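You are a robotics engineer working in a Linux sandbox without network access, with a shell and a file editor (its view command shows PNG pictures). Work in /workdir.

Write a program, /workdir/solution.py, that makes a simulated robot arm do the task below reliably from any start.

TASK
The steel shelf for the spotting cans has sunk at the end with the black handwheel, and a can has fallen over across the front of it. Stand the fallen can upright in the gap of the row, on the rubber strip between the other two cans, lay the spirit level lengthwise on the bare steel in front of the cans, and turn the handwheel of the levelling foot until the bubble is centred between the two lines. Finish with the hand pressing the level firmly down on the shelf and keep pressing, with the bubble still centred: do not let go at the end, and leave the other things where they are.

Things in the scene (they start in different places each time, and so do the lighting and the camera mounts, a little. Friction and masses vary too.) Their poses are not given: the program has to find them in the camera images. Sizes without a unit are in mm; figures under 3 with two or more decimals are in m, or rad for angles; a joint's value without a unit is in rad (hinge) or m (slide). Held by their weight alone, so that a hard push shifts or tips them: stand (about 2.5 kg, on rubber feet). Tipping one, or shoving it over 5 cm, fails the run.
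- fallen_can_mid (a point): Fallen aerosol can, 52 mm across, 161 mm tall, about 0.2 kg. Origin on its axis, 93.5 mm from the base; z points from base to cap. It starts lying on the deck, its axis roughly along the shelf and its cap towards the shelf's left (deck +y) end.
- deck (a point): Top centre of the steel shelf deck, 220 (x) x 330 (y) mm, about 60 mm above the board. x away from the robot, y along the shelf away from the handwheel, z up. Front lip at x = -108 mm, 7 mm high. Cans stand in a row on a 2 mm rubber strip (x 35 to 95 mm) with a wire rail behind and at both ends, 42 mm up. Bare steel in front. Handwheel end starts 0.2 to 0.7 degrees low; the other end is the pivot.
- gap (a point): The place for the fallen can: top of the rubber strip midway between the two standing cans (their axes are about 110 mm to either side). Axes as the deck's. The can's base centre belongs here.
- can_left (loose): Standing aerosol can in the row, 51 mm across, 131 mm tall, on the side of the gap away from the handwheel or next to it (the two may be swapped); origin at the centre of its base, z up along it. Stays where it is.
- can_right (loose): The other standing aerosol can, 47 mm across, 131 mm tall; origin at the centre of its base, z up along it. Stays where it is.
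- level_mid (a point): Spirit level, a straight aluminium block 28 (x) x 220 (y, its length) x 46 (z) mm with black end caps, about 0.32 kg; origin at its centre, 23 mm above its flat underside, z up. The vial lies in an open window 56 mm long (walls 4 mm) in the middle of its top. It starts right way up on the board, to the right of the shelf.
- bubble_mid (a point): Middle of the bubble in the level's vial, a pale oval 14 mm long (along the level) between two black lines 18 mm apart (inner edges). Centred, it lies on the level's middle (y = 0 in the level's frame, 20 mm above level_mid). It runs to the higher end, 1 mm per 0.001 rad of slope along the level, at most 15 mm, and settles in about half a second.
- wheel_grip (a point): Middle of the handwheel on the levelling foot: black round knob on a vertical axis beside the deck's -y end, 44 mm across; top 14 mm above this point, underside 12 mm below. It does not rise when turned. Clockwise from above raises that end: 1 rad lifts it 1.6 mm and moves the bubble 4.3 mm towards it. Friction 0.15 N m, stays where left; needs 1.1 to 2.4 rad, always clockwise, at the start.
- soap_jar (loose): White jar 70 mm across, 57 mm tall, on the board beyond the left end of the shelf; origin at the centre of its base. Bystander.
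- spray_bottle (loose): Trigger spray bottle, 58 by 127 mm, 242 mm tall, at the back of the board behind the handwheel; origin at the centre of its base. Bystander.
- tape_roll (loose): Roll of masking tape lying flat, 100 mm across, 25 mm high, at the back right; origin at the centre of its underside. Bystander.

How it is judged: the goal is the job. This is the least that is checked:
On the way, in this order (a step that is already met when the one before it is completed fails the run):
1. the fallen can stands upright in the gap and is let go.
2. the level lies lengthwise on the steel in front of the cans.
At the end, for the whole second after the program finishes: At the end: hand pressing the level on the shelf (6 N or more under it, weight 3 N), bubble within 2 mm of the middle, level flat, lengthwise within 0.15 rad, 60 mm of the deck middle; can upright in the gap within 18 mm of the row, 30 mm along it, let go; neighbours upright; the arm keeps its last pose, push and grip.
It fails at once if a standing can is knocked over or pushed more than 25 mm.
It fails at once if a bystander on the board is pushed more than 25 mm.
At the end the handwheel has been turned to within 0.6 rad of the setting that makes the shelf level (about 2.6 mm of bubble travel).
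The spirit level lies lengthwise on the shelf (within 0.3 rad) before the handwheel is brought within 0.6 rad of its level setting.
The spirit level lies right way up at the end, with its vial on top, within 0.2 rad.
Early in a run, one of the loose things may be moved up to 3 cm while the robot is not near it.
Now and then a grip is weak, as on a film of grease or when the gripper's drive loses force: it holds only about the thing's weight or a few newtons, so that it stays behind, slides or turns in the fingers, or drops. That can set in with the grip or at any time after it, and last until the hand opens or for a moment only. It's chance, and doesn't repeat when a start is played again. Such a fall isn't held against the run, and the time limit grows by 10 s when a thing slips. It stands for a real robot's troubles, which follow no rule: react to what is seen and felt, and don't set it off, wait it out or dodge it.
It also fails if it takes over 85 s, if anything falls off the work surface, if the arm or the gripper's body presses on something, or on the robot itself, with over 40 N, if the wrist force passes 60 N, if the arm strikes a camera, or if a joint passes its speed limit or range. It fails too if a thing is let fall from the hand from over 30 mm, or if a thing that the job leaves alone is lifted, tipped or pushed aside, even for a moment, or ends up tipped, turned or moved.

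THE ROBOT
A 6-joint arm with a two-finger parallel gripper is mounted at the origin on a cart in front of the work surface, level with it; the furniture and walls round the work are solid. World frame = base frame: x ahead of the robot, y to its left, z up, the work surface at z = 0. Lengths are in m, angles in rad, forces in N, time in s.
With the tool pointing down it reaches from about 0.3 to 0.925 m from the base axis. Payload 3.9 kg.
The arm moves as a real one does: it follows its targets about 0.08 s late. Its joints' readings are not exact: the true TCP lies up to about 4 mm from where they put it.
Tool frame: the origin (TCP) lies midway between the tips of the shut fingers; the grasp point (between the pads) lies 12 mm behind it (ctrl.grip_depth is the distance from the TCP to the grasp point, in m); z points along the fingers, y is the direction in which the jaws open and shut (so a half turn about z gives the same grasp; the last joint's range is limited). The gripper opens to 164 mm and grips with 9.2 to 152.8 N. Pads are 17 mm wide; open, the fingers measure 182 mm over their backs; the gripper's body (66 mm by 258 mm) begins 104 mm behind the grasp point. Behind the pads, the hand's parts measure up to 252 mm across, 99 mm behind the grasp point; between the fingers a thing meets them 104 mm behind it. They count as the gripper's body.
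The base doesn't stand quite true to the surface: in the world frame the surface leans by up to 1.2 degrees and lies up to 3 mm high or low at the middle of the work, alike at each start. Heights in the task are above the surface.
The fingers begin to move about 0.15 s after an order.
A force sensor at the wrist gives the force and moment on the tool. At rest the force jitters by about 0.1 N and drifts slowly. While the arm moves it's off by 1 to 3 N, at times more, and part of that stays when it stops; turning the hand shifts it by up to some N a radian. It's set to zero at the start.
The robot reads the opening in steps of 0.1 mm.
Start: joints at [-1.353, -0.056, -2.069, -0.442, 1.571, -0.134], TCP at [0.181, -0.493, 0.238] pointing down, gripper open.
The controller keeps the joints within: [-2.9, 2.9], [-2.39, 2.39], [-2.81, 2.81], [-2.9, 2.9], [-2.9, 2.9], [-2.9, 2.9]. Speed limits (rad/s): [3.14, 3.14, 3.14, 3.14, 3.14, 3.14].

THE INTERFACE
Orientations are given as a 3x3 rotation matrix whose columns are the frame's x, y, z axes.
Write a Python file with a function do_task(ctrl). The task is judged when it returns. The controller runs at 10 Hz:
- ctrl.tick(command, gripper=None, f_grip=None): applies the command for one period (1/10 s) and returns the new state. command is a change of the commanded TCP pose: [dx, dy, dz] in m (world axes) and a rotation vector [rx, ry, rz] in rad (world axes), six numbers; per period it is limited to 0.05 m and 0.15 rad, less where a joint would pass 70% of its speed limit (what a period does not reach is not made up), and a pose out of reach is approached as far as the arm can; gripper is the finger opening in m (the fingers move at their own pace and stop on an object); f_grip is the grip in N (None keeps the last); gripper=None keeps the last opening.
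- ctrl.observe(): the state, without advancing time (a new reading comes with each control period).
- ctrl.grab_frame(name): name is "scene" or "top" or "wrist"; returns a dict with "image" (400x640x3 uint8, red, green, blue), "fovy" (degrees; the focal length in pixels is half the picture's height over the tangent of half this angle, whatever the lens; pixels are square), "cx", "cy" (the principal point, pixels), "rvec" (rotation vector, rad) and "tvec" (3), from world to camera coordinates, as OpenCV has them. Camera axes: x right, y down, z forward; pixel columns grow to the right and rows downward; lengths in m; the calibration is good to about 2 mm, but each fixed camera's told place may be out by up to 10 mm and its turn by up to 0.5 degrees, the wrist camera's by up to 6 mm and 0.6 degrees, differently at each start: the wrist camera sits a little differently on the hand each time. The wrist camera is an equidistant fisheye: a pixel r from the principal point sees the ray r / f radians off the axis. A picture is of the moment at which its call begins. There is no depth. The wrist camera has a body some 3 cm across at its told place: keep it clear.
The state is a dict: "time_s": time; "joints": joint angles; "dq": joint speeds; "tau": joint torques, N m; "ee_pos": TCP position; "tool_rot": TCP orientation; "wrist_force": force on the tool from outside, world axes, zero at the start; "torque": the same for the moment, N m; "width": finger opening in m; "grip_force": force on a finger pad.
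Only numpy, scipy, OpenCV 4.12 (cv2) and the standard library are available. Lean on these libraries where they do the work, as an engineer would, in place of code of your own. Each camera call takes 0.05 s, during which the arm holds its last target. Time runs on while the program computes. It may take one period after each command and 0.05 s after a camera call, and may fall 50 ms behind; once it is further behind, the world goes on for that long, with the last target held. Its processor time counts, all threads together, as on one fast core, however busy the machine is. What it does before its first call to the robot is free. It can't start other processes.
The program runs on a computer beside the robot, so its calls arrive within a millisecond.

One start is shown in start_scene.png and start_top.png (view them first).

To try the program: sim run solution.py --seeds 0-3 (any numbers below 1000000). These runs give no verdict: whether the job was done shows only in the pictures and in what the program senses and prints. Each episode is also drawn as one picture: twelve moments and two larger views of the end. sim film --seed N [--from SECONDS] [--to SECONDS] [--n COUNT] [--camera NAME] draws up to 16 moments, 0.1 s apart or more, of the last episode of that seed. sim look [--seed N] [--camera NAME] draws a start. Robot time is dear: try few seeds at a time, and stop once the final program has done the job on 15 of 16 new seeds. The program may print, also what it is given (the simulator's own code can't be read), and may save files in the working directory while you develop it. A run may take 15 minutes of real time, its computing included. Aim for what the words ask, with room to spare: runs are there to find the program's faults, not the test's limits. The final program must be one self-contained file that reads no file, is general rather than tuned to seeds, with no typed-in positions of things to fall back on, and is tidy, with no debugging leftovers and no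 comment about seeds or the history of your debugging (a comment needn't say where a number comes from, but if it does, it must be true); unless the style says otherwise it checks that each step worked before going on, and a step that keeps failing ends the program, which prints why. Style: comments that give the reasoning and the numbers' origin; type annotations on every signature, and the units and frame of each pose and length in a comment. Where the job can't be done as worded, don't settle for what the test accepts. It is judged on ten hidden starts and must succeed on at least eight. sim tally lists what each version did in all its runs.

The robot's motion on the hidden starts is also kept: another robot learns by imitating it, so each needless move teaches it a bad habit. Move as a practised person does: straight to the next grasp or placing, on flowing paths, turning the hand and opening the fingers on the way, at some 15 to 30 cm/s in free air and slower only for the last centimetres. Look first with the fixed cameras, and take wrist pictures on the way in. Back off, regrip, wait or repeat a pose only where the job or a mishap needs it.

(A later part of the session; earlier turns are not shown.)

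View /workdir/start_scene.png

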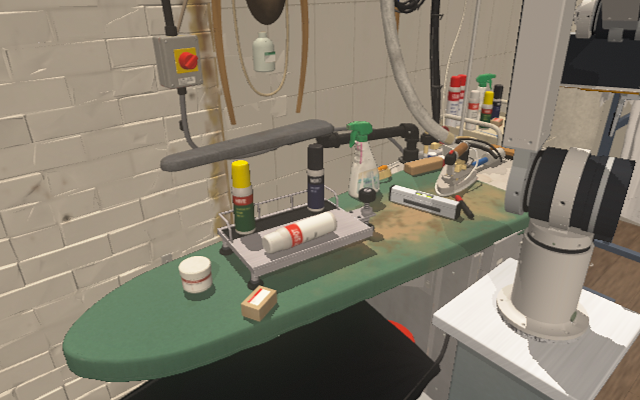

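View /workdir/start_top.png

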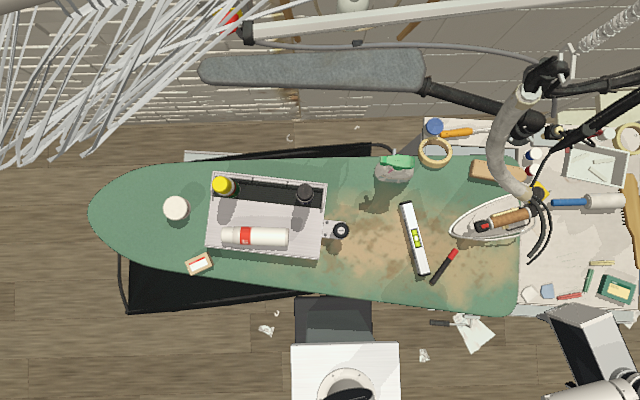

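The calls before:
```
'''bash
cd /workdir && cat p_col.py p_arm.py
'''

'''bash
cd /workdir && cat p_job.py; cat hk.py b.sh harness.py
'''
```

```text
# ---------------------------------------------------------------------------- clearance

def can_spheres(can: Array, length: float = CAN_LENGTH) -> Array:
    """A can at the given pose as rows of (world centre, radius); small ones make the cap's rim."""
    rim = (CAP_RADIUS - 0.007) * turn(EZ, np.arange(8) * np.pi / 4) @ EX + (length - 0.005) * EZ
    heights = np.r_[np.linspace(0.024, length - 0.065, 6), length - 0.043, length - 0.023]
    radii = [CAN_RADIUS] * 6 + [CAP_RADIUS + 0.001] * 2 + [0.007] * 8
    return np.c_[to_world(can, np.vstack([np.outer(heights, EZ), rim])), radii]


def bottle_spheres(bottle: Array) -> Array:
    """The spray bottle as rows of (world centre, radius): head, trigger, neck and body."""
    tiers = [(0.226, 0.028, 0.018), (0.2, 0.026, 0.017), (0.17, 0.022, 0.018),
             (0.13, 0.022, 0.026), (0.09, 0.035, 0.03), (0.04, 0.035, 0.03)]
    rows = np.array([[x, 0, z, radius] for z, half, radius in tiers for x in (-half, 0, half)])
    return np.c_[to_world(bottle, rows[:, :3]), rows[:, 3]]


def hand_clearance(tools: Array, width: float, spheres: Array) -> Array:
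    """For each tool pose, the least gap between the hand and the spheres (world centre, radius)."""
    local = (spheres[:, :3] - tools[:, None, :3, 3]) @ tools[:, :3, :3]
    x, y, z = np.moveaxis(local.astype(np.float32), -1, 0)
    to_camera = np.sqrt((x - 0.077)**2 + (y - 0.006)**2 + (z + 0.233)**2) - 0.025
    x, y = abs(x), abs(y)

    def box(half_x: float, y0: float, y1: float, z0: float, z1: float) -> Array:
        a, b, c = x - half_x, np.maximum(y0 - y, y - y1), np.maximum(z0 - z, z - z1)
        outside = np.sqrt(np.maximum(a, 0)**2 + np.maximum(b, 0)**2 + np.maximum(c, 0)**2)
        return outside + np.minimum(np.maximum(np.maximum(a, b), c), 0)

    gaps = np.minimum.reduce([
        box(0.033, -1, 0.129, -0.26, -0.112),  # body, with the fingers' carriers on it
        box(0.010, width / 2, width / 2 + 0.018, -0.115, 0.0),  # fingers, thicker at the root
        to_camera])
    return (gaps - spheres[:, 3]).min(1)


def arm_comfort(tools: Array) -> Array:
    """For each tool pose, how far the arm is from its limits, scaled to compare with a clearance.

    0.1 rad of joint range counts as 10 mm. The fourth joint has to stay well above the board
    and the cart and away from the base column, and the wrist away from its singularity.
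    """
    joints, fourth = joint_angles(tools)
    limits = np.array([2.9, 2.39, 2.81, 2.84, 2.9, 2.9])  # the fourth: the wrist nears the forearm
    column = np.hypot(fourth[:, 0], np.maximum(fourth[:, 1] - 0.3, 0))
    return np.minimum.reduce([0.1 * (limits - abs(joints)).min(1), 0.1 * (joints[:, 4] - 0.35),
                              0.3 * (column - 0.15), 0.3 * (fourth[:, 1] - 0.09)])


@dataclass
class Obstacles:
    """What a move has to keep clear of: spheres (world centre, radius), the deck and the board."""

    deck: Array
    spheres: Array

    def height_over(self, points: Array) -> Array:
        """Distance of world points from the board and from the shelf, a block up to its lip."""
        local = to_local(self.deck, points)
        beyond = np.maximum(abs(local[..., :2]) - [DECK_HALF_X, DECK_HALF_Y], 0)
        above = local[..., 2] - LIP_HEIGHT
        shelf = np.hypot(np.linalg.norm(beyond, axis=-1), np.maximum(above, 0))
        return np.minimum(np.where(shelf > 0, shelf, above), local[..., 2] + DECK_HEIGHT)

    def clearance(self, tools: Array, width: float) -> Array:
        """For each tool pose, the least margin of the hand, its camera and the arm."""
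        # Keeping the body's corners and the camera above the deck also clears the jar.
        low = np.vstack([grid([-0.033, 0.033], [-0.129, 0.129], [-0.112], [1]),
                         [0.1, 0, -0.233, 1]])
        heights = (tools @ low.T)[:, 2].min(1) - self.deck[2, 3]
        return np.minimum.reduce([hand_clearance(tools, width, self.spheres), heights,
                                  2 * arm_comfort(tools)])

    def clearance_under_way(self, tools: Array, width: float, load: Array) -> Array:
        """The same, with the fingertips and a load (spheres in the tool frame) as well."""
        parts = np.vstack([load, grid([0], [-width / 2, width / 2], [-0.005], [0.01])])
        centres = parts[:, :3] @ tools[:, :3, :3].transpose(0, 2, 1) + tools[:, None, :3, 3]
        apart = cdist(centres.reshape(-1, 3), self.spheres[:, :3]) - self.spheres[:, 3]
        gaps = np.minimum(apart.min(1).reshape(len(tools), -1), self.height_over(centres))
        return np.minimum((gaps - parts[:, 3]).min(1), self.clearance(tools, width))


def level_spheres(level: Array) -> Array:
    """The level at the given pose as rows of (world centre, radius)."""
    centres = grid([0], np.linspace(-0.098, 0.098, 8), [0.012, LEVEL_HEIGHT - 0.012])
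    return np.c_[to_world(level, centres), np.full(len(centres), 0.018)]


# ---------------------------------------------------------------------------- paths

NO_LOAD = np.empty((0, 4))
TOP_SPEED, TOP_TURN, TOP_JOINT_SPEED = 0.28, 1.3, 1.7  # the controller caps joints at 2.2 rad/s
RAMP_TIME = 0.5  # from rest to top speed
PERIOD = 0.1
STIFFNESS = 8000.0  # N/m, of the arm pushing on the shelf, as measured


def plan_path(start: Array, lead: Array, goal: Array, entries: Sequence[Array],
              obstacles: Obstacles, width: float, load: Array, via: Array | None) -> Array:
    """Densely spaced tool poses along one smooth curve from start to goal.

    The curve sets off along `lead` (a shift and a rotation vector, world axes) and comes in
    straight, without turning, from one of `entries` (world offsets from the goal). Its middle
    is drawn towards the pose `via`, if any, and bulges no more than clearance needs.
    """
    spline = BSpline(np.r_[0, 0, 0, 0.12, 0.3, 0.7, 0.88, 1, 1, 1], np.eye(7), 2)

    def curve(weights: Array, entry: Array, shape: Array) -> Array:
        back, up, turned, stretch = shape
        leads = np.outer([0, 0.5, stretch], lead)
        opening = pose(start[:3, 3] + leads[:, :3],
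                       Rotation.from_rotvec(leads[:, 3:]).as_matrix() @ start[:3, :3])
        middle = via
        if middle is None:
            turning = Slerp([0, 1], Rotation.from_matrix([opening[-1, :3, :3], goal[:3, :3]]))
            middle = pose((opening[-1, :3, 3] + goal[:3, 3] + entry) / 2, turning(turned).as_matrix())
        controls = np.array([*opening, shifted(middle, up * EZ - back * EX),
                             shifted(goal, entry), shifted(goal, entry / 2), goal])
        spins = Rotation.from_matrix(controls[:, :3, :3] @ middle[:3, :3].T).as_rotvec()
        return pose(weights @ controls[:, :3, 3],
                    Rotation.from_rotvec(weights @ spins).as_matrix() @ middle[:3, :3])

    # Rows of (bulge towards the robot, bulge up, share of the turn made by the middle, stretch
    # of the lead), the most direct first.
    shapes = grid([0, 0.04, 0.09], [0, 0.035, 0.07, 0.105, 0.15], [0.5, 0.25, 0.75], [1, 1.7])
    shapes = shapes[np.argsort(abs(shapes - shapes[0]) @ [1, 1, 0.2, 0.08])]
    probes = spline(np.linspace(0.13, 0.87, 24))
    early = np.clip(1.5 - np.arange(len(probes)) / 4, 0, 1)
    ends = obstacles.clearance(np.array([start, goal]), width).min()
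    wanted, best, margin = np.clip(ends - 0.002, 0.006, 0.013), None, 0.0
    for shape, entry in itertools.product(shapes, entries):
        gaps = obstacles.clearance_under_way(curve(probes, entry, shape), width, load)
        # A tight start cannot be helped, as long as the hand gets out of it.
        gap = (gaps + early * max(wanted - gaps[0], 0)).min()
        if gap > margin + 0.001 or gap >= wanted:  # a longer way must be worth it
            best, margin = (entry, shape), gap
        if gap >= wanted:
            break
    if best is None or margin < wanted or best[1][:2].sum()>0.075 or best[1][3]>1: print('  path', best, round(margin,4), round(wanted,4))
    if best is None:
        raise StepFailed("there is no clear path for the hand")
    return curve(spline(np.linspace(0, 1, 150)), *best)


def timed(path: Array, start_share: float = 0.0) -> Array:
    """One tool pose per period along a dense path, from a share of full speed smoothly to rest."""
    rotations = Rotation.from_matrix(path[:, :3, :3])
    moves = np.diff(path[:, :3, 3], axis=0)
    lengths = np.linalg.norm(moves, axis=1)
    bends = np.linalg.norm(np.gradient(unit(moves), axis=0), axis=1)
    least = np.maximum.reduce([  # time that each stretch needs at full speed
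        lengths / TOP_SPEED, (rotations[1:] * rotations[:-1].inv()).magnitude() / TOP_TURN,
        abs(np.diff(joint_angles(path)[0], axis=0)).max(1) / TOP_JOINT_SPEED,
        np.sqrt(lengths * bends / 1.2)]) + 1e-6  # at most 1.2 m/s^2 round a bend
    done = np.cumsum(least) - least / 2
    share = np.minimum.reduce([np.ones(len(done)),
                               np.sqrt(start_share**2 + 2 * done / RAMP_TIME),
                               np.sqrt(2 * (least.sum() - done) / (1.4 * RAMP_TIME))])
    times = np.r_[0, np.cumsum(least / share)]
    ticks = np.linspace(0, times[-1], int(np.ceil(times[-1] / PERIOD)) + 1)[1:]
    positions = np.transpose([np.interp(ticks, times, path[:, k, 3]) for k in range(3)])
    return pose(positions, Slerp(times, rotations)(ticks).as_matrix())


def steered(poses: Array, goal: Array) -> Array:
    """The last few poses of a move, eased over to a slightly different goal early on."""
    shift = goal[:3, 3] - poses[-1, :3, 3]
    spin = Rotation.from_matrix(goal[:3, :3] @ poses[-1, :3, :3].T).as_rotvec()
    ramp = np.minimum(np.arange(1, len(poses) + 1) / max(len(poses) - 3, 2), 1)[:, None]
    ramp = ramp**2 * (3 - 2 * ramp)
    return pose(poses[:, :3, 3] + ramp * shift,
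                Rotation.from_rotvec(ramp * spin).as_matrix() @ poses[:, :3, :3])


def straight(start: Array, offset: Array) -> Array:
    """Densely spaced tool poses along a straight line (world offset)."""
    return shifted(start, np.outer(np.linspace(0, 1, 30), offset))


# ---------------------------------------------------------------------------- the arm

class Arm:
    """The controller, with the commanded tool pose kept track of."""

    def __init__(self, ctrl: Any) -> None:
        self.ctrl = ctrl
        self.state = ctrl.observe()
        self.target = self.tool  # commanded pose
        self.twist = np.zeros(6)  # commanded shift and rotation vector per second, world axes
        self.leave: Array | None = None  # world offset with which the next move must set off
        self.opening: float = self.state["width"]  # commanded
        self.grip = 40.0
        self.held_width: float | None = None  # opening on the thing being carried
        self.wrist = View.of(ctrl.grab_frame("wrist"), fisheye=True)
        self.told_mount = np.linalg.inv(self.tool) @ self.wrist.camera  # tool frame
        self.mount = calibrate_wrist(self.wrist, self.tool, self.opening)  # tool frame

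    @property
    def tool(self) -> Array:
        """The measured tool pose."""
        return pose(self.state["ee_pos"], self.state["tool_rot"])

    @property
    def force(self) -> Array:
        """The force on the tool, world axes."""
        return np.array(self.state["wrist_force"])

    def step(self, target: Array) -> None:
        """Command a tool pose for one period; raises Slipped if a carried thing is lost."""
        command = np.r_[target[:3, 3] - self.target[:3, 3],
                        Rotation.from_matrix(target[:3, :3] @ self.target[:3, :3].T).as_rotvec()]
        self.state = self.ctrl.tick(command, gripper=self.opening, f_grip=self.grip)
        self.target, self.twist = target, command / PERIOD
        if self.held_width is not None and self.state["width"] < self.held_width - 0.014:
            self.held_width = None
            raise Slipped("it slipped out of the fingers")

    def wait(self, seconds: float) -> None:
        """Hold the commanded pose."""
        for _ in range(round(seconds / PERIOD)):
            self.step(self.target)

    def look(self, name: str) -> View:
        """Take a picture; a wrist picture gets the calibrated camera pose."""
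        self.state = self.ctrl.observe()
        view = View.of(self.ctrl.grab_frame(name), fisheye=name == "wrist")
        view.tool, view.width = self.tool, self.state["width"]
        if view.fisheye:
            view.tool = view.camera @ np.linalg.inv(self.told_mount)
            view.camera = view.tool @ self.mount
        return view

    def last_sight(self, poses: Array, points: Array, spare: int) -> int:
        """How many poses to follow for the wrist camera's last good view of the world points.

        At least `spare` poses are left over.
        """
        seen = np.array([replace(self.wrist, camera=tool @ self.mount, tool=tool,
                                 width=self.opening).sees(points).mean()
                         for tool in poses[:max(len(poses) - spare, 1)]])
        return int(np.flatnonzero(seen >= 0.9 * seen.max())[-1]) + 1

    def route(self, goal: Array, entries: Sequence[Array], obstacles: Obstacles,
              load: Array = NO_LOAD, via: Array | None = None) -> Array:
        """Timed poses to the goal (see plan_path), carrying on from the present motion."""
        lead = 0.15 * self.twist if self.leave is None else np.r_[self.leave, 0, 0, 0]
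        self.leave = None
        path = plan_path(self.target, lead, goal, entries, obstacles,
                         self.held_width or self.opening, load, via)
        return timed(path, max(np.linalg.norm(self.twist[:3]) / TOP_SPEED,
                               np.linalg.norm(self.twist[3:]) / TOP_TURN))

    def follow(self, poses: Array) -> None:
        """Run through one tool pose per period; backs off and raises Blocked at a bump."""
        trail, forces = [self.target], [self.force]
        for target in poses:
            self.step(target)
            # Only a quick change counts: turning the hand shifts the reading by several N.
            trail, forces = trail[-2:] + [target], forces[-4:] + [self.force]
            if np.linalg.norm(forces[-1] - forces[0]) > 12:
                self.step(trail[0])
                self.wait(0.2)
                raise Blocked("the hand met something on its way")

    def stop(self) -> None:
        """Come smoothly to rest."""
        while np.linalg.norm(self.twist) > 0.08:
            change = 0.4 * self.twist * PERIOD
            self.step(pose(self.target[:3, 3] + change[:3],
                           Rotation.from_rotvec(change[3:]).as_matrix() @ self.target[:3, :3]))
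        self.twist = np.zeros(6)

    def give_way(self, rest: Array) -> Array:
        """World shift for one period that eases a force of more than 3 N beyond `rest`."""
        load = self.force - rest
        return unit(load) * np.clip((np.linalg.norm(load) - 3) * 0.3 / STIFFNESS, 0, 0.0015)

    def close_on(self, width: float, grip: float) -> None:
        """Shut the fingers on a thing of the given width, letting it centre the hand."""
        rest = self.force
        self.opening, self.grip = 0.0, grip
        for tick in range(15):
            before = self.state["width"]
            self.step(shifted(self.target, self.give_way(rest)))
            if tick >= 2 and before - self.state["width"] < 0.002:
                break
        if abs(self.state["width"] - width) > 0.008:
            raise StepFailed(f"the fingers shut to {1000 * self.state['width']:.0f} mm, "
                             f"not {1000 * width:.0f} mm")

    def open_to(self, width: float) -> None:
        """Let go, and wait until the fingers are nearly at the given opening."""
        self.held_width, self.opening = None, width
        for _ in range(15):
            self.step(self.target)
            if self.state["width"] > width - 0.008:
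                return

    def touch_down(self, furthest: float) -> Array:
        """Go down at 15 mm/s until 2.5 N pushes back; returns the force reading from before."""
        readings, step = [self.force], 0.0015
        for _ in range(round(furthest / step)):
            self.step(shifted(self.target, -step * EZ))
            rest = np.median(readings[:5], axis=0)
            if self.force[2] - rest[2] > 2.5:
                self.step(shifted(self.target, 0.7 * step * EZ))  # what the arm had yet to follow
                return rest
            readings.append(self.force)
        raise StepFailed("nothing was felt where the shelf should be")

    def let_go(self, width: float) -> None:
        """After a mishap, stop and open; anything still held is first set down where it is."""
        self.stop()
        if self.held_width is not None:
            self.touch_down(0.25)
        self.open_to(width)

    def swing(self, axis: Array, angle: float, gripping: bool) -> None:
        """Turn the hand about a world axis through its pads; a gripped knob may recentre it."""
        centre = to_world(self.target, -WHEEL_TIP_DEPTH * EZ)
        relative, rest = shifted(self.target, -centre), self.force
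        ticks = int(np.ceil(abs(angle) / (0.7 * TOP_TURN * PERIOD))) + 1
        for share in np.arange(1, ticks + 1) / ticks:
            if gripping:
                centre = centre + self.give_way(rest)
                rest = 0.9 * rest + 0.1 * self.force  # follows the shift that turning causes
            self.step(pose(centre, turn(axis, angle * share**2 * (3 - 2 * share))) @ relative)
```

```text
# ---------------------------------------------------------------------------- choosing grasps

CAN_OPENING, LEVEL_OPENING, WHEEL_OPENING = 0.068, 0.058, 0.064
LEVEL_X = -0.042  # deck frame; it slides up to 12 mm forward as it settles, and 60 mm are allowed
LEVEL_GRIP_HEIGHT = 0.028  # TCP above the level's underside
WHEEL_TIP_DEPTH = 0.006  # TCP beyond the point, 11 mm under the knob's top, that the hand turns on
HOVER = 0.007  # height above the expected touch from which the hand goes down by feel
PRESS_FORCE = 12.0  # the task asks for 3 N on top of the level's weight
BUBBLE_TOLERANCE = 0.001  # half of what the task allows


def can_grasps(options: Array) -> Array:
    """Tool poses in the can's frame, for rows of (distance from base, lean, roll, depth).

    With no lean or roll the fingers point along the can's -x axis, the camera on the cap's
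    side. Lean tips the hand towards the cap; roll swings it round the can's axis. Depth is how
    far the lowest corner of a pad reaches past that axis.
    """
    along, lean, roll, depth = options.T
    rotations = turn(EZ, roll) @ turn(EY, -lean) @ np.c_[EZ, EY, -EX]
    beyond = (depth - PAD_HALF_WIDTH * np.sin(lean)) / np.cos(lean)
    return pose(np.outer(along, EZ) + beyond[:, None] * rotations[:, :, 2], rotations)


def roll_of(holds: Array) -> Array:
    """The roll, as can_grasps has it, of tool poses in the can's frame."""
    return np.arctan2(-holds[..., 0, 1], holds[..., 1, 1])


def stand_options(gap: Array, holds: Array, obstacles: Obstacles) -> tuple[Array, Array]:
    """For each hold (tool pose in the can's frame), the best tool pose at the gap and its merit.

    The can may stand at any yaw; with the hand on the robot's side it needs the least turning.
    """
    yaws = np.radians(np.arange(-60, 91, 10))
    cans = gap @ pose(rotation=turn(EZ, (yaws[:, None] + np.pi - roll_of(holds)).ravel()))
    tools = cans.reshape(len(yaws), -1, 4, 4) @ holds
    gaps = obstacles.clearance(tools.reshape(-1, 4, 4), CAN_OPENING + 0.008).reshape(len(yaws), -1)
    backed = tools.reshape(-1, 4, 4) @ pose(-0.05 * EZ)  # the arm is more folded on the way in
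    gaps = np.minimum(gaps, 2 * arm_comfort(backed).reshape(gaps.shape))
    merits = np.minimum(gaps, 0.022) - 0.001 * abs(yaws[:, None] - 0.4)
    best = merits.argmax(0), np.arange(len(holds))
    return tools[best], merits[best]


def choose_can_grasp(can: Array, gap: Array, obstacles: Obstacles,
                     keep: Array | None = None) -> Array:
    """The row for can_grasps with the most room both where the can is and at the gap.

    Standing a can up turns the hand by a right angle, and the arm cannot hold the hand level, so
    it must start leant towards the cap. Its body then has to pass either short of the left can
    (a grasp near the base) or beyond it (near the cap); rolling it away from the row adds room.
    The earlier choice `keep` stays unless another is clearly better.
    """
    lying = abs(can[2, 2]) < 0.5
    holds = grid([0.045, 0.06, 0.075, 0.09, 0.105, 0.12, 0.132], np.radians(np.arange(25, 66, 5)),
                 [0], [0.009])
    rolls = np.radians([-20, -10, 0, 5, 10, 14, 17, 20] if lying else np.arange(0, 360, 20))
    options = np.array([[a, lean, -roll, depth] for a, lean, _, _ in holds for roll in rolls
                        for depth in (0.009, 0.013)])
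    at_gap = np.repeat(stand_options(gap, can_grasps(holds), obstacles)[1], 2 * len(rolls))
    tools = can @ can_grasps(options)
    # The fingers' lowest corners, open and shut, must stay above the steel and its lip.
    half = np.array([CAN_RADIUS, CAN_OPENING / 2, CAN_OPENING / 2 + FINGER_THICKNESS])
    corners = grid([-PAD_HALF_WIDTH, PAD_HALF_WIDTH], np.r_[-half, half], [0], [1])
    x, _, z, _ = np.moveaxis(np.linalg.inv(obstacles.deck) @ tools @ corners.T, 1, 0)
    floor = to_local(obstacles.deck, to_world(can, CAN_MIDDLE * EZ))[2] - CAN_RADIUS if lying else 0
    floors = np.where((x < LIP_X + 0.005) & (floor > -0.02), LIP_HEIGHT, floor)
    room = np.minimum.reduce([obstacles.clearance(tools, CAN_OPENING), 5 * (z - floors).min(1),
                              at_gap])
    merits = room + 0.2 * options[:, 3] - 0.01 * abs(options[:, 0] - CAN_MIDDLE)
    if keep is not None:
        merits -= 0.003 * np.minimum(abs(options - keep) @ [40, 4, 3, 50], 1.5)
    if room[merits.argmax()] < 0:
        raise StepFailed("the hand has no room to grasp the can")
    return options[merits.argmax()]


def choose_level_grasp(level: Array, obstacles: Obstacles) -> Array:
    """Tool pose on the level: upright over its middle if there is room, else rolled or along it."""
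    yaws, rolls, along = grid([-np.pi / 2, np.pi / 2], [0, -0.16, 0.16, -0.32, 0.32],
                              [0, -0.025, 0.025, -0.05, 0.05]).T
    tools = level @ pose(np.outer(along, EY) + LEVEL_GRIP_HEIGHT * EZ,
                         turn(EY, rolls) @ pointing_down(yaws))
    room = obstacles.clearance(tools, LEVEL_OPENING)
    merits = (np.minimum(room, 0.012) - 0.01 * abs(rolls) - 0.05 * abs(along)
              + 0.001 * tools[:, :2, 0] @ [1, 1])  # camera forward or left: the least turning
    if room[merits.argmax()] < 0.003:
        raise StepFailed("the hand has no room to grasp the level")
    return tools[merits.argmax()]


def choose_strokes(wheel: Array, obstacles: Obstacles, angle: float) -> tuple[Array, int]:
    """Tool pose to grip the wheel in, and the number of equal strokes for a turn (anticlockwise).

    The hand's body would sweep through the right can and the spray bottle. Leaning it away from
    them widens the free arc, so that fewer strokes are needed.
    """
    step = np.radians(3)
    yaws, choices = np.arange(-0.9, 2.3, step), []
    for lean in np.radians([0, 10, 20, 27, 34, 40]):
        rotations = wheel[:3, :3] @ pointing_down(yaws) @ turn(EY, lean)
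        tools = pose(to_world(wheel, -0.011 * EZ) + WHEEL_TIP_DEPTH * rotations[:, :, 2], rotations)
        room = obstacles.clearance(tools, WHEEL_OPENING)
        for margin, penalty in ((0.012, 0), (0.006, 3)):
            for begin, end in np.flatnonzero(np.diff(np.r_[0, room > margin, 0])).reshape(-1, 2):
                arc = (end - begin - 1) * step
                if arc > 0.15:
                    strokes = int(np.ceil(abs(angle) / arc))
                    middle = (begin + end - 1) / 2
                    cost = (strokes + penalty + 0.5 * lean - min(arc - abs(angle) / strokes, 0.2)
                            + 0.2 * abs(yaws[round(middle)] - 0.5))
                    choices.append((cost, tools[round(middle - angle / strokes / step / 2)], strokes))
    if not choices:
        raise StepFailed("the hand has no room to turn the handwheel")
    return min(choices, key=lambda choice: choice[0])[1:]


# ---------------------------------------------------------------------------- the job

class Job:
    """What is known of the scene, and the steps of the task."""

    def __init__(self, ctrl: Any) -> None:
        self.arm = Arm(ctrl)
        top, self.first_scene = self.arm.look("top"), self.arm.look("scene")
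        # The fixed cameras' poses are up to 15 mm out. Once the wrist camera has found the deck,
        # from_top carries the top camera's findings over by the difference between the two decks.
        self.deck = self.top_deck = find_deck(top)
        self.surveyed = False
        self.can = self.first_can = find_lying_can(top, DECK_HEIGHT + CAN_RADIUS)
        self.level = find_level(top, 0.0)
        self.top_bottle = find_bottle(top)
        if self.can is None or self.level is None or self.top_bottle is None:
            raise StepFailed("the top camera does not show the fallen can, level and spray bottle")
        self.top_level = self.level
        self.scene_error = np.zeros(3)  # of the scene camera's told place, world axes
        self.neighbours = [np.array([ROW_X, side * ROW_PITCH, 0]) for side in (1, -1)]  # deck frame
        self.bubble: float | None = None  # along the deck's y axis; None until read after a turn

    # ---- what is where

    def from_top(self, frame: Array) -> Array:
        """World pose of something as the top camera has it."""
        return self.deck @ np.linalg.inv(self.top_deck) @ frame

    def look_scene(self) -> View:
        """A picture from the scene camera, with its place corrected."""
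        view = self.arm.look("scene")
        return replace(view, camera=shifted(view.camera, -self.scene_error))

    def note_bystanders(self) -> None:
        """Update the level and the bottle, which may have been moved, if the top camera sees them."""
        top = self.arm.look("top")
        level, bottle = find_level(top, 0.0), find_bottle(top)
        self.top_level = self.top_level if level is None else level
        self.top_bottle = self.top_bottle if bottle is None else bottle

    def note_neighbours(self, views: list[View]) -> None:
        """Update whichever standing cans the wrist pictures show."""
        for index, side in enumerate((1, -1)):
            base = find_neighbour(views, self.deck, side)
            if base is not None:
                self.neighbours[index] = base

    def survey(self, views: list[View]) -> None:
        """Locate the deck and the standing cans in wrist pictures."""
        deck, matches = fit_deck(views, self.deck, [0.01, 0.01, 0.003, 0.006, 0.006, 0.02], (14, 4, 2))
        print('deck', matches, deck[:3,3], deck[:3,2], heading(deck[:,0]), self.deck[:3,3])
        if matches < 25:
            raise StepFailed("the wrist camera does not find the deck's edges")
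        self.can, self.deck = deck @ np.linalg.inv(self.deck) @ self.can, deck
        self.surveyed = True
        self.note_neighbours(views)

    @property
    def gap(self) -> Array:
        """Pose of the place for the can's base."""
        middle = np.clip((self.neighbours[0][1] + self.neighbours[1][1]) / 2, -0.008, 0.008)
        return self.deck @ pose([ROW_X, middle, STRIP_HEIGHT])

    def obstacles(self, *more: Array, wheel: bool = True) -> Obstacles:
        """The standing cans, the end rails, the bottle and the wheel, and any more spheres."""
        shelf = grid(np.linspace(STRIP_FRONT, DECK_HALF_X, 5), [-0.16, 0.16], [RAIL_HEIGHT], [0.005])
        if wheel:
            shelf = np.vstack([shelf, np.r_[WHEEL_TOP - 0.018 * EZ, WHEEL_RADIUS + 0.002]])
        return Obstacles(self.deck, np.vstack(
            [can_spheres(self.deck @ pose(base), NEIGHBOUR_LENGTH) for base in self.neighbours]
            + [np.c_[to_world(self.deck, shelf[:, :3]), shelf[:, 3]],
               bottle_spheres(self.from_top(self.top_bottle)), *more]))

    def stand_back(self) -> None:
        """After a mishap, draw back to where all three cameras have a clear view."""
        arm = self.arm
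        arm.leave = 0.05 * unit(EZ - arm.target[:3, 2] - 0.3 * EX)
        lookout = self.deck @ pose([-0.16, -0.12, 0.22], pointing_down(0.4) @ turn(EY, 0.3))
        arm.follow(arm.route(lookout, [np.zeros(3)], self.obstacles()))

    # ---- the can

    def find_can_again(self) -> None:
        """After a mishap, find the can, lying or standing, once it has stopped rolling."""
        self.arm.let_go(CAN_OPENING + 0.008)
        self.stand_back()
        previous = None
        for _ in range(12):
            top = self.arm.look("top")
            can = find_lying_can(top, DECK_HEIGHT + CAN_RADIUS)
            if can is None:
                can = find_standing_can([self.arm.look("wrist"), self.look_scene()], self.deck,
                                        np.zeros(3), 0.12)
            else:
                middle = to_local(self.top_deck, to_world(can, CAN_MIDDLE * EZ))
                if (abs(middle[:2]) > [DECK_HALF_X, DECK_HALF_Y]).any():
                    can = find_lying_can(top, CAN_RADIUS)
                can = None if can is None else self.from_top(can)
            if can is not None and previous is not None and abs(can - previous)[:3, 3].max() < 0.004:
                self.can = can
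                return
            previous = can
            self.arm.wait(0.2)
        raise StepFailed("the can is nowhere to be seen at rest")

    def grasp_can(self) -> None:
        """Go to the can, correcting the grasp from wrist pictures on the way, and grip it."""
        arm = self.arm
        arm.opening = CAN_OPENING
        choice = choose_can_grasp(self.can, self.gap, self.obstacles())

        def route(via: Array | None = None) -> Array:
            grasp = self.can @ can_grasps(choice[None])[0]
            back, axis = -grasp[:3, 2], self.can[:3, 2]
            across = unit(back - (back @ axis) * axis)
            entries = [0.07 * across, 0.075 * unit(across + back), 0.075 * unit(across - 0.4 * EX)]
            return arm.route(grasp, entries, self.obstacles(can_spheres(self.can)), via=via)

        if self.surveyed:
            views = [arm.look("wrist")]
        else:
            # Come in over the front of the shelf with the camera tipped towards the row: one
            # picture from afar has both standing cans, a later one has the fallen can close by.
            short = to_local(self.deck, to_world(self.can, choice[0] * EZ))[1] - 0.04
            poses = route(self.deck @ pose([-0.13, short, 0.21], pointing_down(0.4) @ turn(EY, 0.4)))
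            row = np.vstack([grid([-0.1, STRIP_FRONT], [-0.16, 0.16], [0]),
                             grid([ROW_X], [-0.13, 0.13], [0.14, NEIGHBOUR_LENGTH])])
            near = arm.last_sight(poses, to_world(self.can, np.outer([0, 0.06, 0.12, 0.18], EZ)), 13)
            far = min(arm.last_sight(poses, to_world(self.deck, row), 13), near - 4)
            views = []
            for part in (poses[:far], poses[far:near]):
                arm.follow(part)
                views.append(arm.look("wrist"))
            self.survey(views)
        lying = abs(self.can[2, 2]) < 0.5
        spread = [0.002, 0.015, 0.015, 0.08, 0, 0] if lying else [0.005, 0.005, 0, 0, 0, 0]
        can, matches = fit_can(views, self.can, spread, (24, 10, 3))
        print('can', matches, to_local(self.deck, can[:3,3]), to_local(self.deck, self.can[:3,3]), heading(can[:,2])-heading(self.can[:,2]))
        if matches >= 25:
            self.can = can
        elif len(views) > 1:
            raise StepFailed("the can is not where it was")
        choice = choose_can_grasp(self.can, self.gap, self.obstacles(), choice)
        print('choice', choice, self.obstacles().clearance(self.can @ can_grasps(choice[None]), CAN_OPENING))
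        arm.follow(route())
        arm.close_on(2 * CAN_RADIUS, 70)
        arm.held_width = arm.state["width"]

    def carry_can(self) -> None:
        """Swing the held can upright and into the gap from the front, and set it down."""
        arm = self.arm
        self.note_bystanders()
        first = self.from_top(self.first_can)
        seen, matches = fit_can([self.first_scene], first, [0.01, 0.01, 0.01, 0, 0, 0], (9, 3, 2))
        if matches >= 14:
            self.scene_error = seen[:3, 3] - first[:3, 3]
< truncated lines 275-309 >
...        except Blocked:
                print("The can met something short of the gap; lifting it clear.")
            arm.leave = 0.025 * unit(EZ - EX)
            poses = route()
        else:
            raise StepFailed("the can keeps shifting in the fingers")
        arm.touch_down(0.03)
        print('can down', to_local(self.deck, (arm.tool @ np.linalg.inv(hold))[:3,3]))
        self.can = self.gap
        arm.open_to(CAN_OPENING + 0.008)
        self.note_neighbours(views[:1])

    def lay_can_back(self, hold: Array) -> None:
        """Bring a badly held can (tool pose in the can's frame) just over the steel, lying flat."""
        ys, rolls = grid(np.arange(-0.14, -0.03, 0.02), [0, -0.15, -0.3]).T
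        cans = self.deck @ pose(np.outer(ys, EY) + [-0.055, 0, CAN_RADIUS + HOVER],
                                np.c_[EZ, EX, EY] @ turn(EZ, rolls - roll_of(hold)))
        goal = (cans @ hold)[self.obstacles().clearance(cans @ hold, CAN_OPENING).argmax()]
        self.arm.follow(self.arm.route(goal, [0.05 * unit(EZ - 0.3 * EX)], self.obstacles(),
                                       can_spheres(np.linalg.inv(hold))))

    def can_is_in_gap(self, can: Array | None) -> bool:
        """Whether a can at this pose stands in the gap, with a third of the tolerance to spare."""
        return bool(can is not None and can[2, 2] > 0.99
                    and (abs(to_local(self.gap, can[:3, 3])[:2]) < [0.012, 0.02]).all())

    def stand_can(self, again: bool) -> None:
        """First step: stand the can in the gap, and see that it stands while going on."""
        arm = self.arm
        if again:
            self.find_can_again()
            if self.can_is_in_gap(self.can):
                return
        self.grasp_can()
        self.carry_can()
        self.note_bystanders()
        back = -arm.target[:3, 2]  # along the fingers, but not so steeply that they stay by the can
        arm.leave = 0.07 * unit(np.r_[back[:2], min(back[2], 0.85 * np.hypot(*back[:2]))])
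        obstacles = self.obstacles(can_spheres(self.can))
        poses = arm.route(choose_level_grasp(self.from_top(self.top_level), obstacles),
                          [0.07 * EZ], obstacles)
        arm.follow(poses[:6])
        arm.opening = LEVEL_OPENING
        arm.follow(poses[6:len(poses) // 2])
        can = find_standing_can([self.look_scene()], self.deck, to_local(self.deck, self.gap[:3, 3]),
                                0.025)
        print('stands', None if can is None else to_local(self.gap, can[:3,3]))
        if not self.can_is_in_gap(can):
            raise StepFailed("the can is not standing in the gap")

    # ---- the level

    def find_level_again(self) -> None:
        """After a mishap, find the level on the board or on the deck."""
        arm = self.arm
        arm.let_go(LEVEL_OPENING)
        if 0.045 < np.linalg.norm(arm.target[:3, 3] - self.level[:3, 3]) < 0.1:
            level, matches = fit_level(arm.look("wrist"), self.level, [0.005, 0.005, 0, 0, 0, 0.03], (8, 3))
            if matches >= 16:  # it has only stayed behind, and is still under the hand
                self.top_level = self.top_deck @ np.linalg.inv(self.deck) @ level
                return
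        self.stand_back()
        for _ in range(3):
            top = self.arm.look("top")
            level = find_level(top, DECK_HEIGHT)
            if level is None or (abs(to_local(self.top_deck, level[:3, 3])[:2])
                                 > [DECK_HALF_X, DECK_HALF_Y]).any():
                level = find_level(top, 0.0)
            if level is not None:
                self.top_level = level
                return
            self.arm.wait(0.3)
        raise StepFailed("the level is not to be seen with its vial up")

    def grasp_level(self) -> None:
        """Go to the level, correcting the grasp from a wrist picture, and grip it."""
        arm, obstacles = self.arm, self.obstacles(can_spheres(self.can))
        arm.opening = LEVEL_OPENING
        self.level = self.from_top(self.top_level)
        poses = arm.route(choose_level_grasp(self.level, obstacles), [0.07 * EZ], obstacles)
        top_face = grid([0], np.linspace(-0.1, 0.1, 9), [LEVEL_HEIGHT])
        near = arm.last_sight(poses, to_world(self.level, top_face), 8)
        arm.follow(poses[:near])
        level, matches = fit_level(arm.look("wrist"), self.level, [0.015, 0.015, 0.003, 0, 0, 0.05],
                                   (14, 4, 2))
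        print('level', matches, level[:3,3], self.level[:3,3], heading(level[:,0])-heading(self.level[:,0]), near, len(poses))
        if matches < 12:
            raise StepFailed("the level is not where it was")
        arm.follow(steered(poses[near:], level @ np.linalg.inv(self.level) @ poses[-1]))
        self.level = level
        arm.close_on(2 * LEVEL_HALF_WIDTH, 60)
        arm.held_width = arm.state["width"]

    def carry_level(self) -> None:
        """Carry the level to the deck and set it down on its front edge, rolled back a little.

        Held flat, the hand's body would strike the can in the gap. The roll is well short of the
        0.55 rad at which the level would topple, so it settles flat as the fingers open.
        """
        arm, obstacles = self.arm, self.obstacles(can_spheres(self.can))
        along = (arm.tool[:3, 3] - self.level[:3, 3]) @ arm.tool[:3, 0]
        hold = pose([0, along, LEVEL_GRIP_HEIGHT], pointing_down(np.pi / 2))  # in the level's frame
        rolled = (self.deck @ pose((LEVEL_X - LEVEL_HALF_WIDTH) * EX,
                                   turn(EY, -np.radians(np.arange(21)))) @ pose(LEVEL_HALF_WIDTH * EX))

        room = obstacles.clearance(rolled @ hold, WHEEL_OPENING)
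        goal = shifted(rolled[np.minimum(room, 0.008).argmax()] @ hold, HOVER * EZ)
        print('roll', np.minimum(room, 0.008).argmax())
        load = level_spheres(np.linalg.inv(hold))
        arm.leave = 0.09 * unit(EZ - 0.4 * EX)  # up, and away from the spray bottle
        for _ in range(3):
            try:
                arm.follow(arm.route(goal, [0.06 * unit(EZ - 0.3 * EX)], obstacles, load))
                break
            except Blocked:  # the level has slid or tipped in the fingers and hangs lower
                if np.linalg.norm(arm.target[:3, 3] - goal[:3, 3]) < 0.04:
                    break  # what it met is the steel
                print("The level met something on the way; lifting it clear.")
                arm.leave, load = 0.03 * unit(EZ - 0.3 * EX), load + [0, 0, 0.02, 0]
        else:
            raise StepFailed("the level keeps catching on its way to the shelf")
        arm.touch_down(0.035)
        print('level down', to_local(self.deck, arm.tool[:3,3])-to_local(self.deck, goal[:3,3])+HOVER*EZ)
        # Let go at once, the level would rock and wander. The far finger lowers it instead,
        # ever more slowly, until it lies flat at an opening of about 55 mm.
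        arm.held_width = None
        for arm.opening in (0.034, 0.04, 0.045, 0.049, 0.052, 0.055, 0.058):
            arm.wait(PERIOD)
        arm.opening = WHEEL_OPENING
        arm.wait(PERIOD)
        self.level = self.deck @ pose(LEVEL_X * EX)

    def read_level(self) -> None:
        """Update the level's pose and its bubble from a wrist picture; it has to lie lengthwise."""
        view = self.arm.look("wrist")
        level, matches = fit_level(view, self.level, [0.01, 0.01, 0.002, 0, 0, 0.04], (22, 6, 3))
        bubble = read_bubble(view, level)
        on_deck = np.linalg.inv(self.deck) @ level
        print('read', matches, on_deck[:3,3], heading(on_deck[:,0]), bubble)
        if matches < 12 or bubble is None:
            raise StepFailed("the level's vial is not to be seen on the shelf")
        if abs(heading(on_deck[:, 0])) > 0.08 or np.hypot(*on_deck[:2, 3]) > 0.06:
            raise StepFailed("the level does not lie lengthwise in the middle of the shelf")
        self.level, self.bubble = level, bubble

    def wheel_route(self, angle: float) -> tuple[Array, int]:
        """Timed poses to the grip on the wheel for a turn (anticlockwise), and its strokes."""
        can = can_spheres(self.can)
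        grip, strokes = choose_strokes(self.deck @ pose(WHEEL_TOP), self.obstacles(can, wheel=False),
                                       angle)
        print('strokes', angle, strokes, heading(grip[:,0]), round(grip[2,2],2))
        return self.arm.route(grip, [-0.05 * grip[:3, 2], 0.05 * EZ],
                              self.obstacles(can, level_spheres(self.level))), strokes

    def lay_level(self, again: bool) -> None:
        """Second step: lay the level on the steel, and read it while going on to the wheel."""
        arm = self.arm
        if again:
            self.find_level_again()
        self.grasp_level()
        self.carry_level()
        arm.leave = 0.055 * unit(EZ - 0.15 * EX)
        poses = self.wheel_route(-1.75)[0]  # the middle of the range that the task gives
        # By 0.7 s the bubble has settled; read it where the camera is most nearly above it.
        offsets = ((poses @ arm.mount)[6:-8, :2, 3] - self.level[:2, 3]) @ self.level[:2, 1]
        arm.follow(poses[:7 + (abs(offsets).argmin() if len(offsets) else 0)])
        self.read_level()

    # ---- the wheel, and the press

    def turn_wheel(self) -> None:
        """Turn the wheel by what the bubble asks for, in as few strokes as there is room for."""
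        arm, angle = self.arm, -self.bubble / BUBBLE_PER_RAD
        arm.opening = WHEEL_OPENING
        poses, strokes = self.wheel_route(angle)
        arm.follow(poses[:-4])
        expected = self.deck @ pose(WHEEL_TOP)
        wheel, matches = fit_wheel(arm.look("wrist"), expected)
        print('wheel', matches, to_local(expected, wheel[:3,3]))
        shift = wheel[:3, 3] - expected[:3, 3] if matches >= 8 else np.zeros(3)
        arm.follow(steered(poses[-4:], shifted(poses[-1], shift)))
        self.bubble = None
        for stroke in range(strokes):
            if stroke:
                arm.swing(self.deck[:3, 2], -angle / strokes, gripping=False)
            arm.close_on(2 * WHEEL_RADIUS, 45)
            arm.swing(self.deck[:3, 2], angle / strokes, gripping=True)
            arm.open_to(WHEEL_OPENING)
        arm.leave = 0.045 * unit(EZ - arm.target[:3, 2])

    def centre_bubble_and_press(self, again: bool) -> None:
        """Last step: turn the wheel, check the bubble on the way to the level, and press on it.

        The open fingertips press on either side of the vial, which stays in view between them.
        """
        arm = self.arm
        if again:
            arm.let_go(WHEEL_OPENING)
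            arm.leave = 0.04 * EZ
        if self.bubble is not None and abs(self.bubble) > BUBBLE_TOLERANCE:
            self.turn_wheel()
        arm.opening = 0.072

        def hover() -> Array:
            return self.level @ pose((LEVEL_HEIGHT + HOVER) * EZ, pointing_down(0.0))

        poses = arm.route(hover(), [0.04 * EZ],
                          self.obstacles(can_spheres(self.can), level_spheres(self.level)))
        arm.follow(poses[:-4])
        self.read_level()
        if abs(self.bubble) > BUBBLE_TOLERANCE:
            raise StepFailed(f"the bubble is {1000 * self.bubble:.1f} mm off centre")
        arm.follow(steered(poses[-4:], hover()))
        rest = arm.touch_down(0.02)
        for _ in range(8):  # also long enough for the bubble to settle under the load
            short = PRESS_FORCE - (arm.force - rest)[2]
            arm.step(shifted(arm.target, -EZ * np.clip(0.5 * short / STIFFNESS, -0.001, 0.001)))
        pressed, push = read_bubble(arm.look("wrist"), self.level), (arm.force - rest)[2]
        if pressed is not None:  # the hand's body may hide the vial from this close
            self.bubble = pressed
        if push < PRESS_FORCE / 2 or abs(self.bubble) > 1.5 * BUBBLE_TOLERANCE:
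            raise StepFailed(f"pressing with {push:.1f} N, bubble {1000 * self.bubble:.1f} mm off")
        print(f"Done: pressing with {push:.1f} N, bubble {1000 * self.bubble:.1f} mm from centre.")


def attempt(step: Callable[[bool], None], name: str) -> None:
    """Do a step, up to four times; it is told whether it has been tried before."""
    for count in range(4):
        try:
            return step(count > 0)
        except StepFailed as trouble:
            print(f"{name}, try {count + 1}: {trouble}.")
    raise StepFailed(f"{name.lower()} keeps failing")


def do_task(ctrl: Any) -> None:
    """Do the whole job, or print why it could not be done."""
    try:
        job = Job(ctrl)
        attempt(job.stand_can, "Standing the can")
        attempt(job.lay_level, "Laying the level")
        attempt(job.centre_bubble_and_press, "Centring the bubble")
    except StepFailed as trouble:
        print(f"Giving up: {trouble}.")
# emulated mishaps, one per seed: (which grip, ticks after it, duration, opening)
PLAN={116861:(1,12,3,.0535),114332:(2,12,4,.04),122504:(3,6,30,.046),106991:(1,16,4,.06),116553:(1,20,4,.06),113575:(1,4,2,.0525),77839:(1,13,2,.0525),86141:(2,20,4,.04)}
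def HOOK(s,g,f):
    key=int(abs([f for n,_,f in s.fr if n=='top'][0]['tvec'][0])*1e6);k,t,d,w=PLAN[key]
    if g==0 and getattr(s,'pg',1)!=0:s.k=getattr(s,'k',0)+1;s.n=-3
    s.pg=g
    if g==0:
        s.n+=1
        if s.k==k and t<=s.n<t+d:
            if s.n==t:print('>>> emulated slip',s.log[-1]['time_s'])
            return w,9.2
        if s.k==k and k<3 and s.n>=t+d:return 0,f
    return g,f
cat p_head.py p_vis.py p_col.py p_arm.py p_job.py > solution.py; cat solution.py harness.py $1 > dev.py

import pickle, traceback, os
np.set_printoptions(precision=4,suppress=True,linewidth=200)
_do=do_task
class Rec:
    def __init__(s,c): s.c=c;s.log=[];s.fr=[];s.grip_depth=c.grip_depth
    def observe(s): return s.c.observe()
    def tick(s,cmd,gripper=None,f_grip=None):
        gripper,f_grip=HOOK(s,gripper,f_grip)
        st=s.c.tick(cmd,gripper=gripper,f_grip=f_grip);s.log.append(dict(st,cmd=np.array(cmd),g=gripper));return st
    def grab_frame(s,n):
        st=s.c.observe();f=s.c.grab_frame(n);s.fr.append((n,st,f)) if len(s.fr)<70 else 0;return f
HOOK=lambda s,g,f:(g,f)
_J=Job.__init__
def _init(self,ctrl):
    ctrl.job=self;_J(self,ctrl)
Job.__init__=_init
def do_task(ctrl):
    r=Rec(ctrl)
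    try:_do(r)
    except Exception: print(traceback.format_exc()[-900:])
    try:
        t0=View.of([f for n,_,f in r.fr if n=='top'][0],False);t1=View.of(ctrl.grab_frame('top'),False)
        d0=r.job.top_deck;d1,m=fit_deck([t1],d0,[.005,.005,0,0,0,.03],(3,2));dd=np.linalg.inv(d0)@d1
        print('stand moved',m,dd[:2,3],round(heading(dd[:,0]),4))
    except Exception as e:print(e)
    key=int(abs([f for n,_,f in r.fr if n=='top'][0]['tvec'][0])*1e6);print('key',key)
    j=r.job
    pickle.dump(dict(log=r.log,fr=r.fr,job={k:v for k,v in vars(j).items() if isinstance(v,(np.ndarray,list,float))},mount=j.arm.mount,told=j.arm.told_mount),open(f'/workdir/data/run{key}.pkl','wb'))
```

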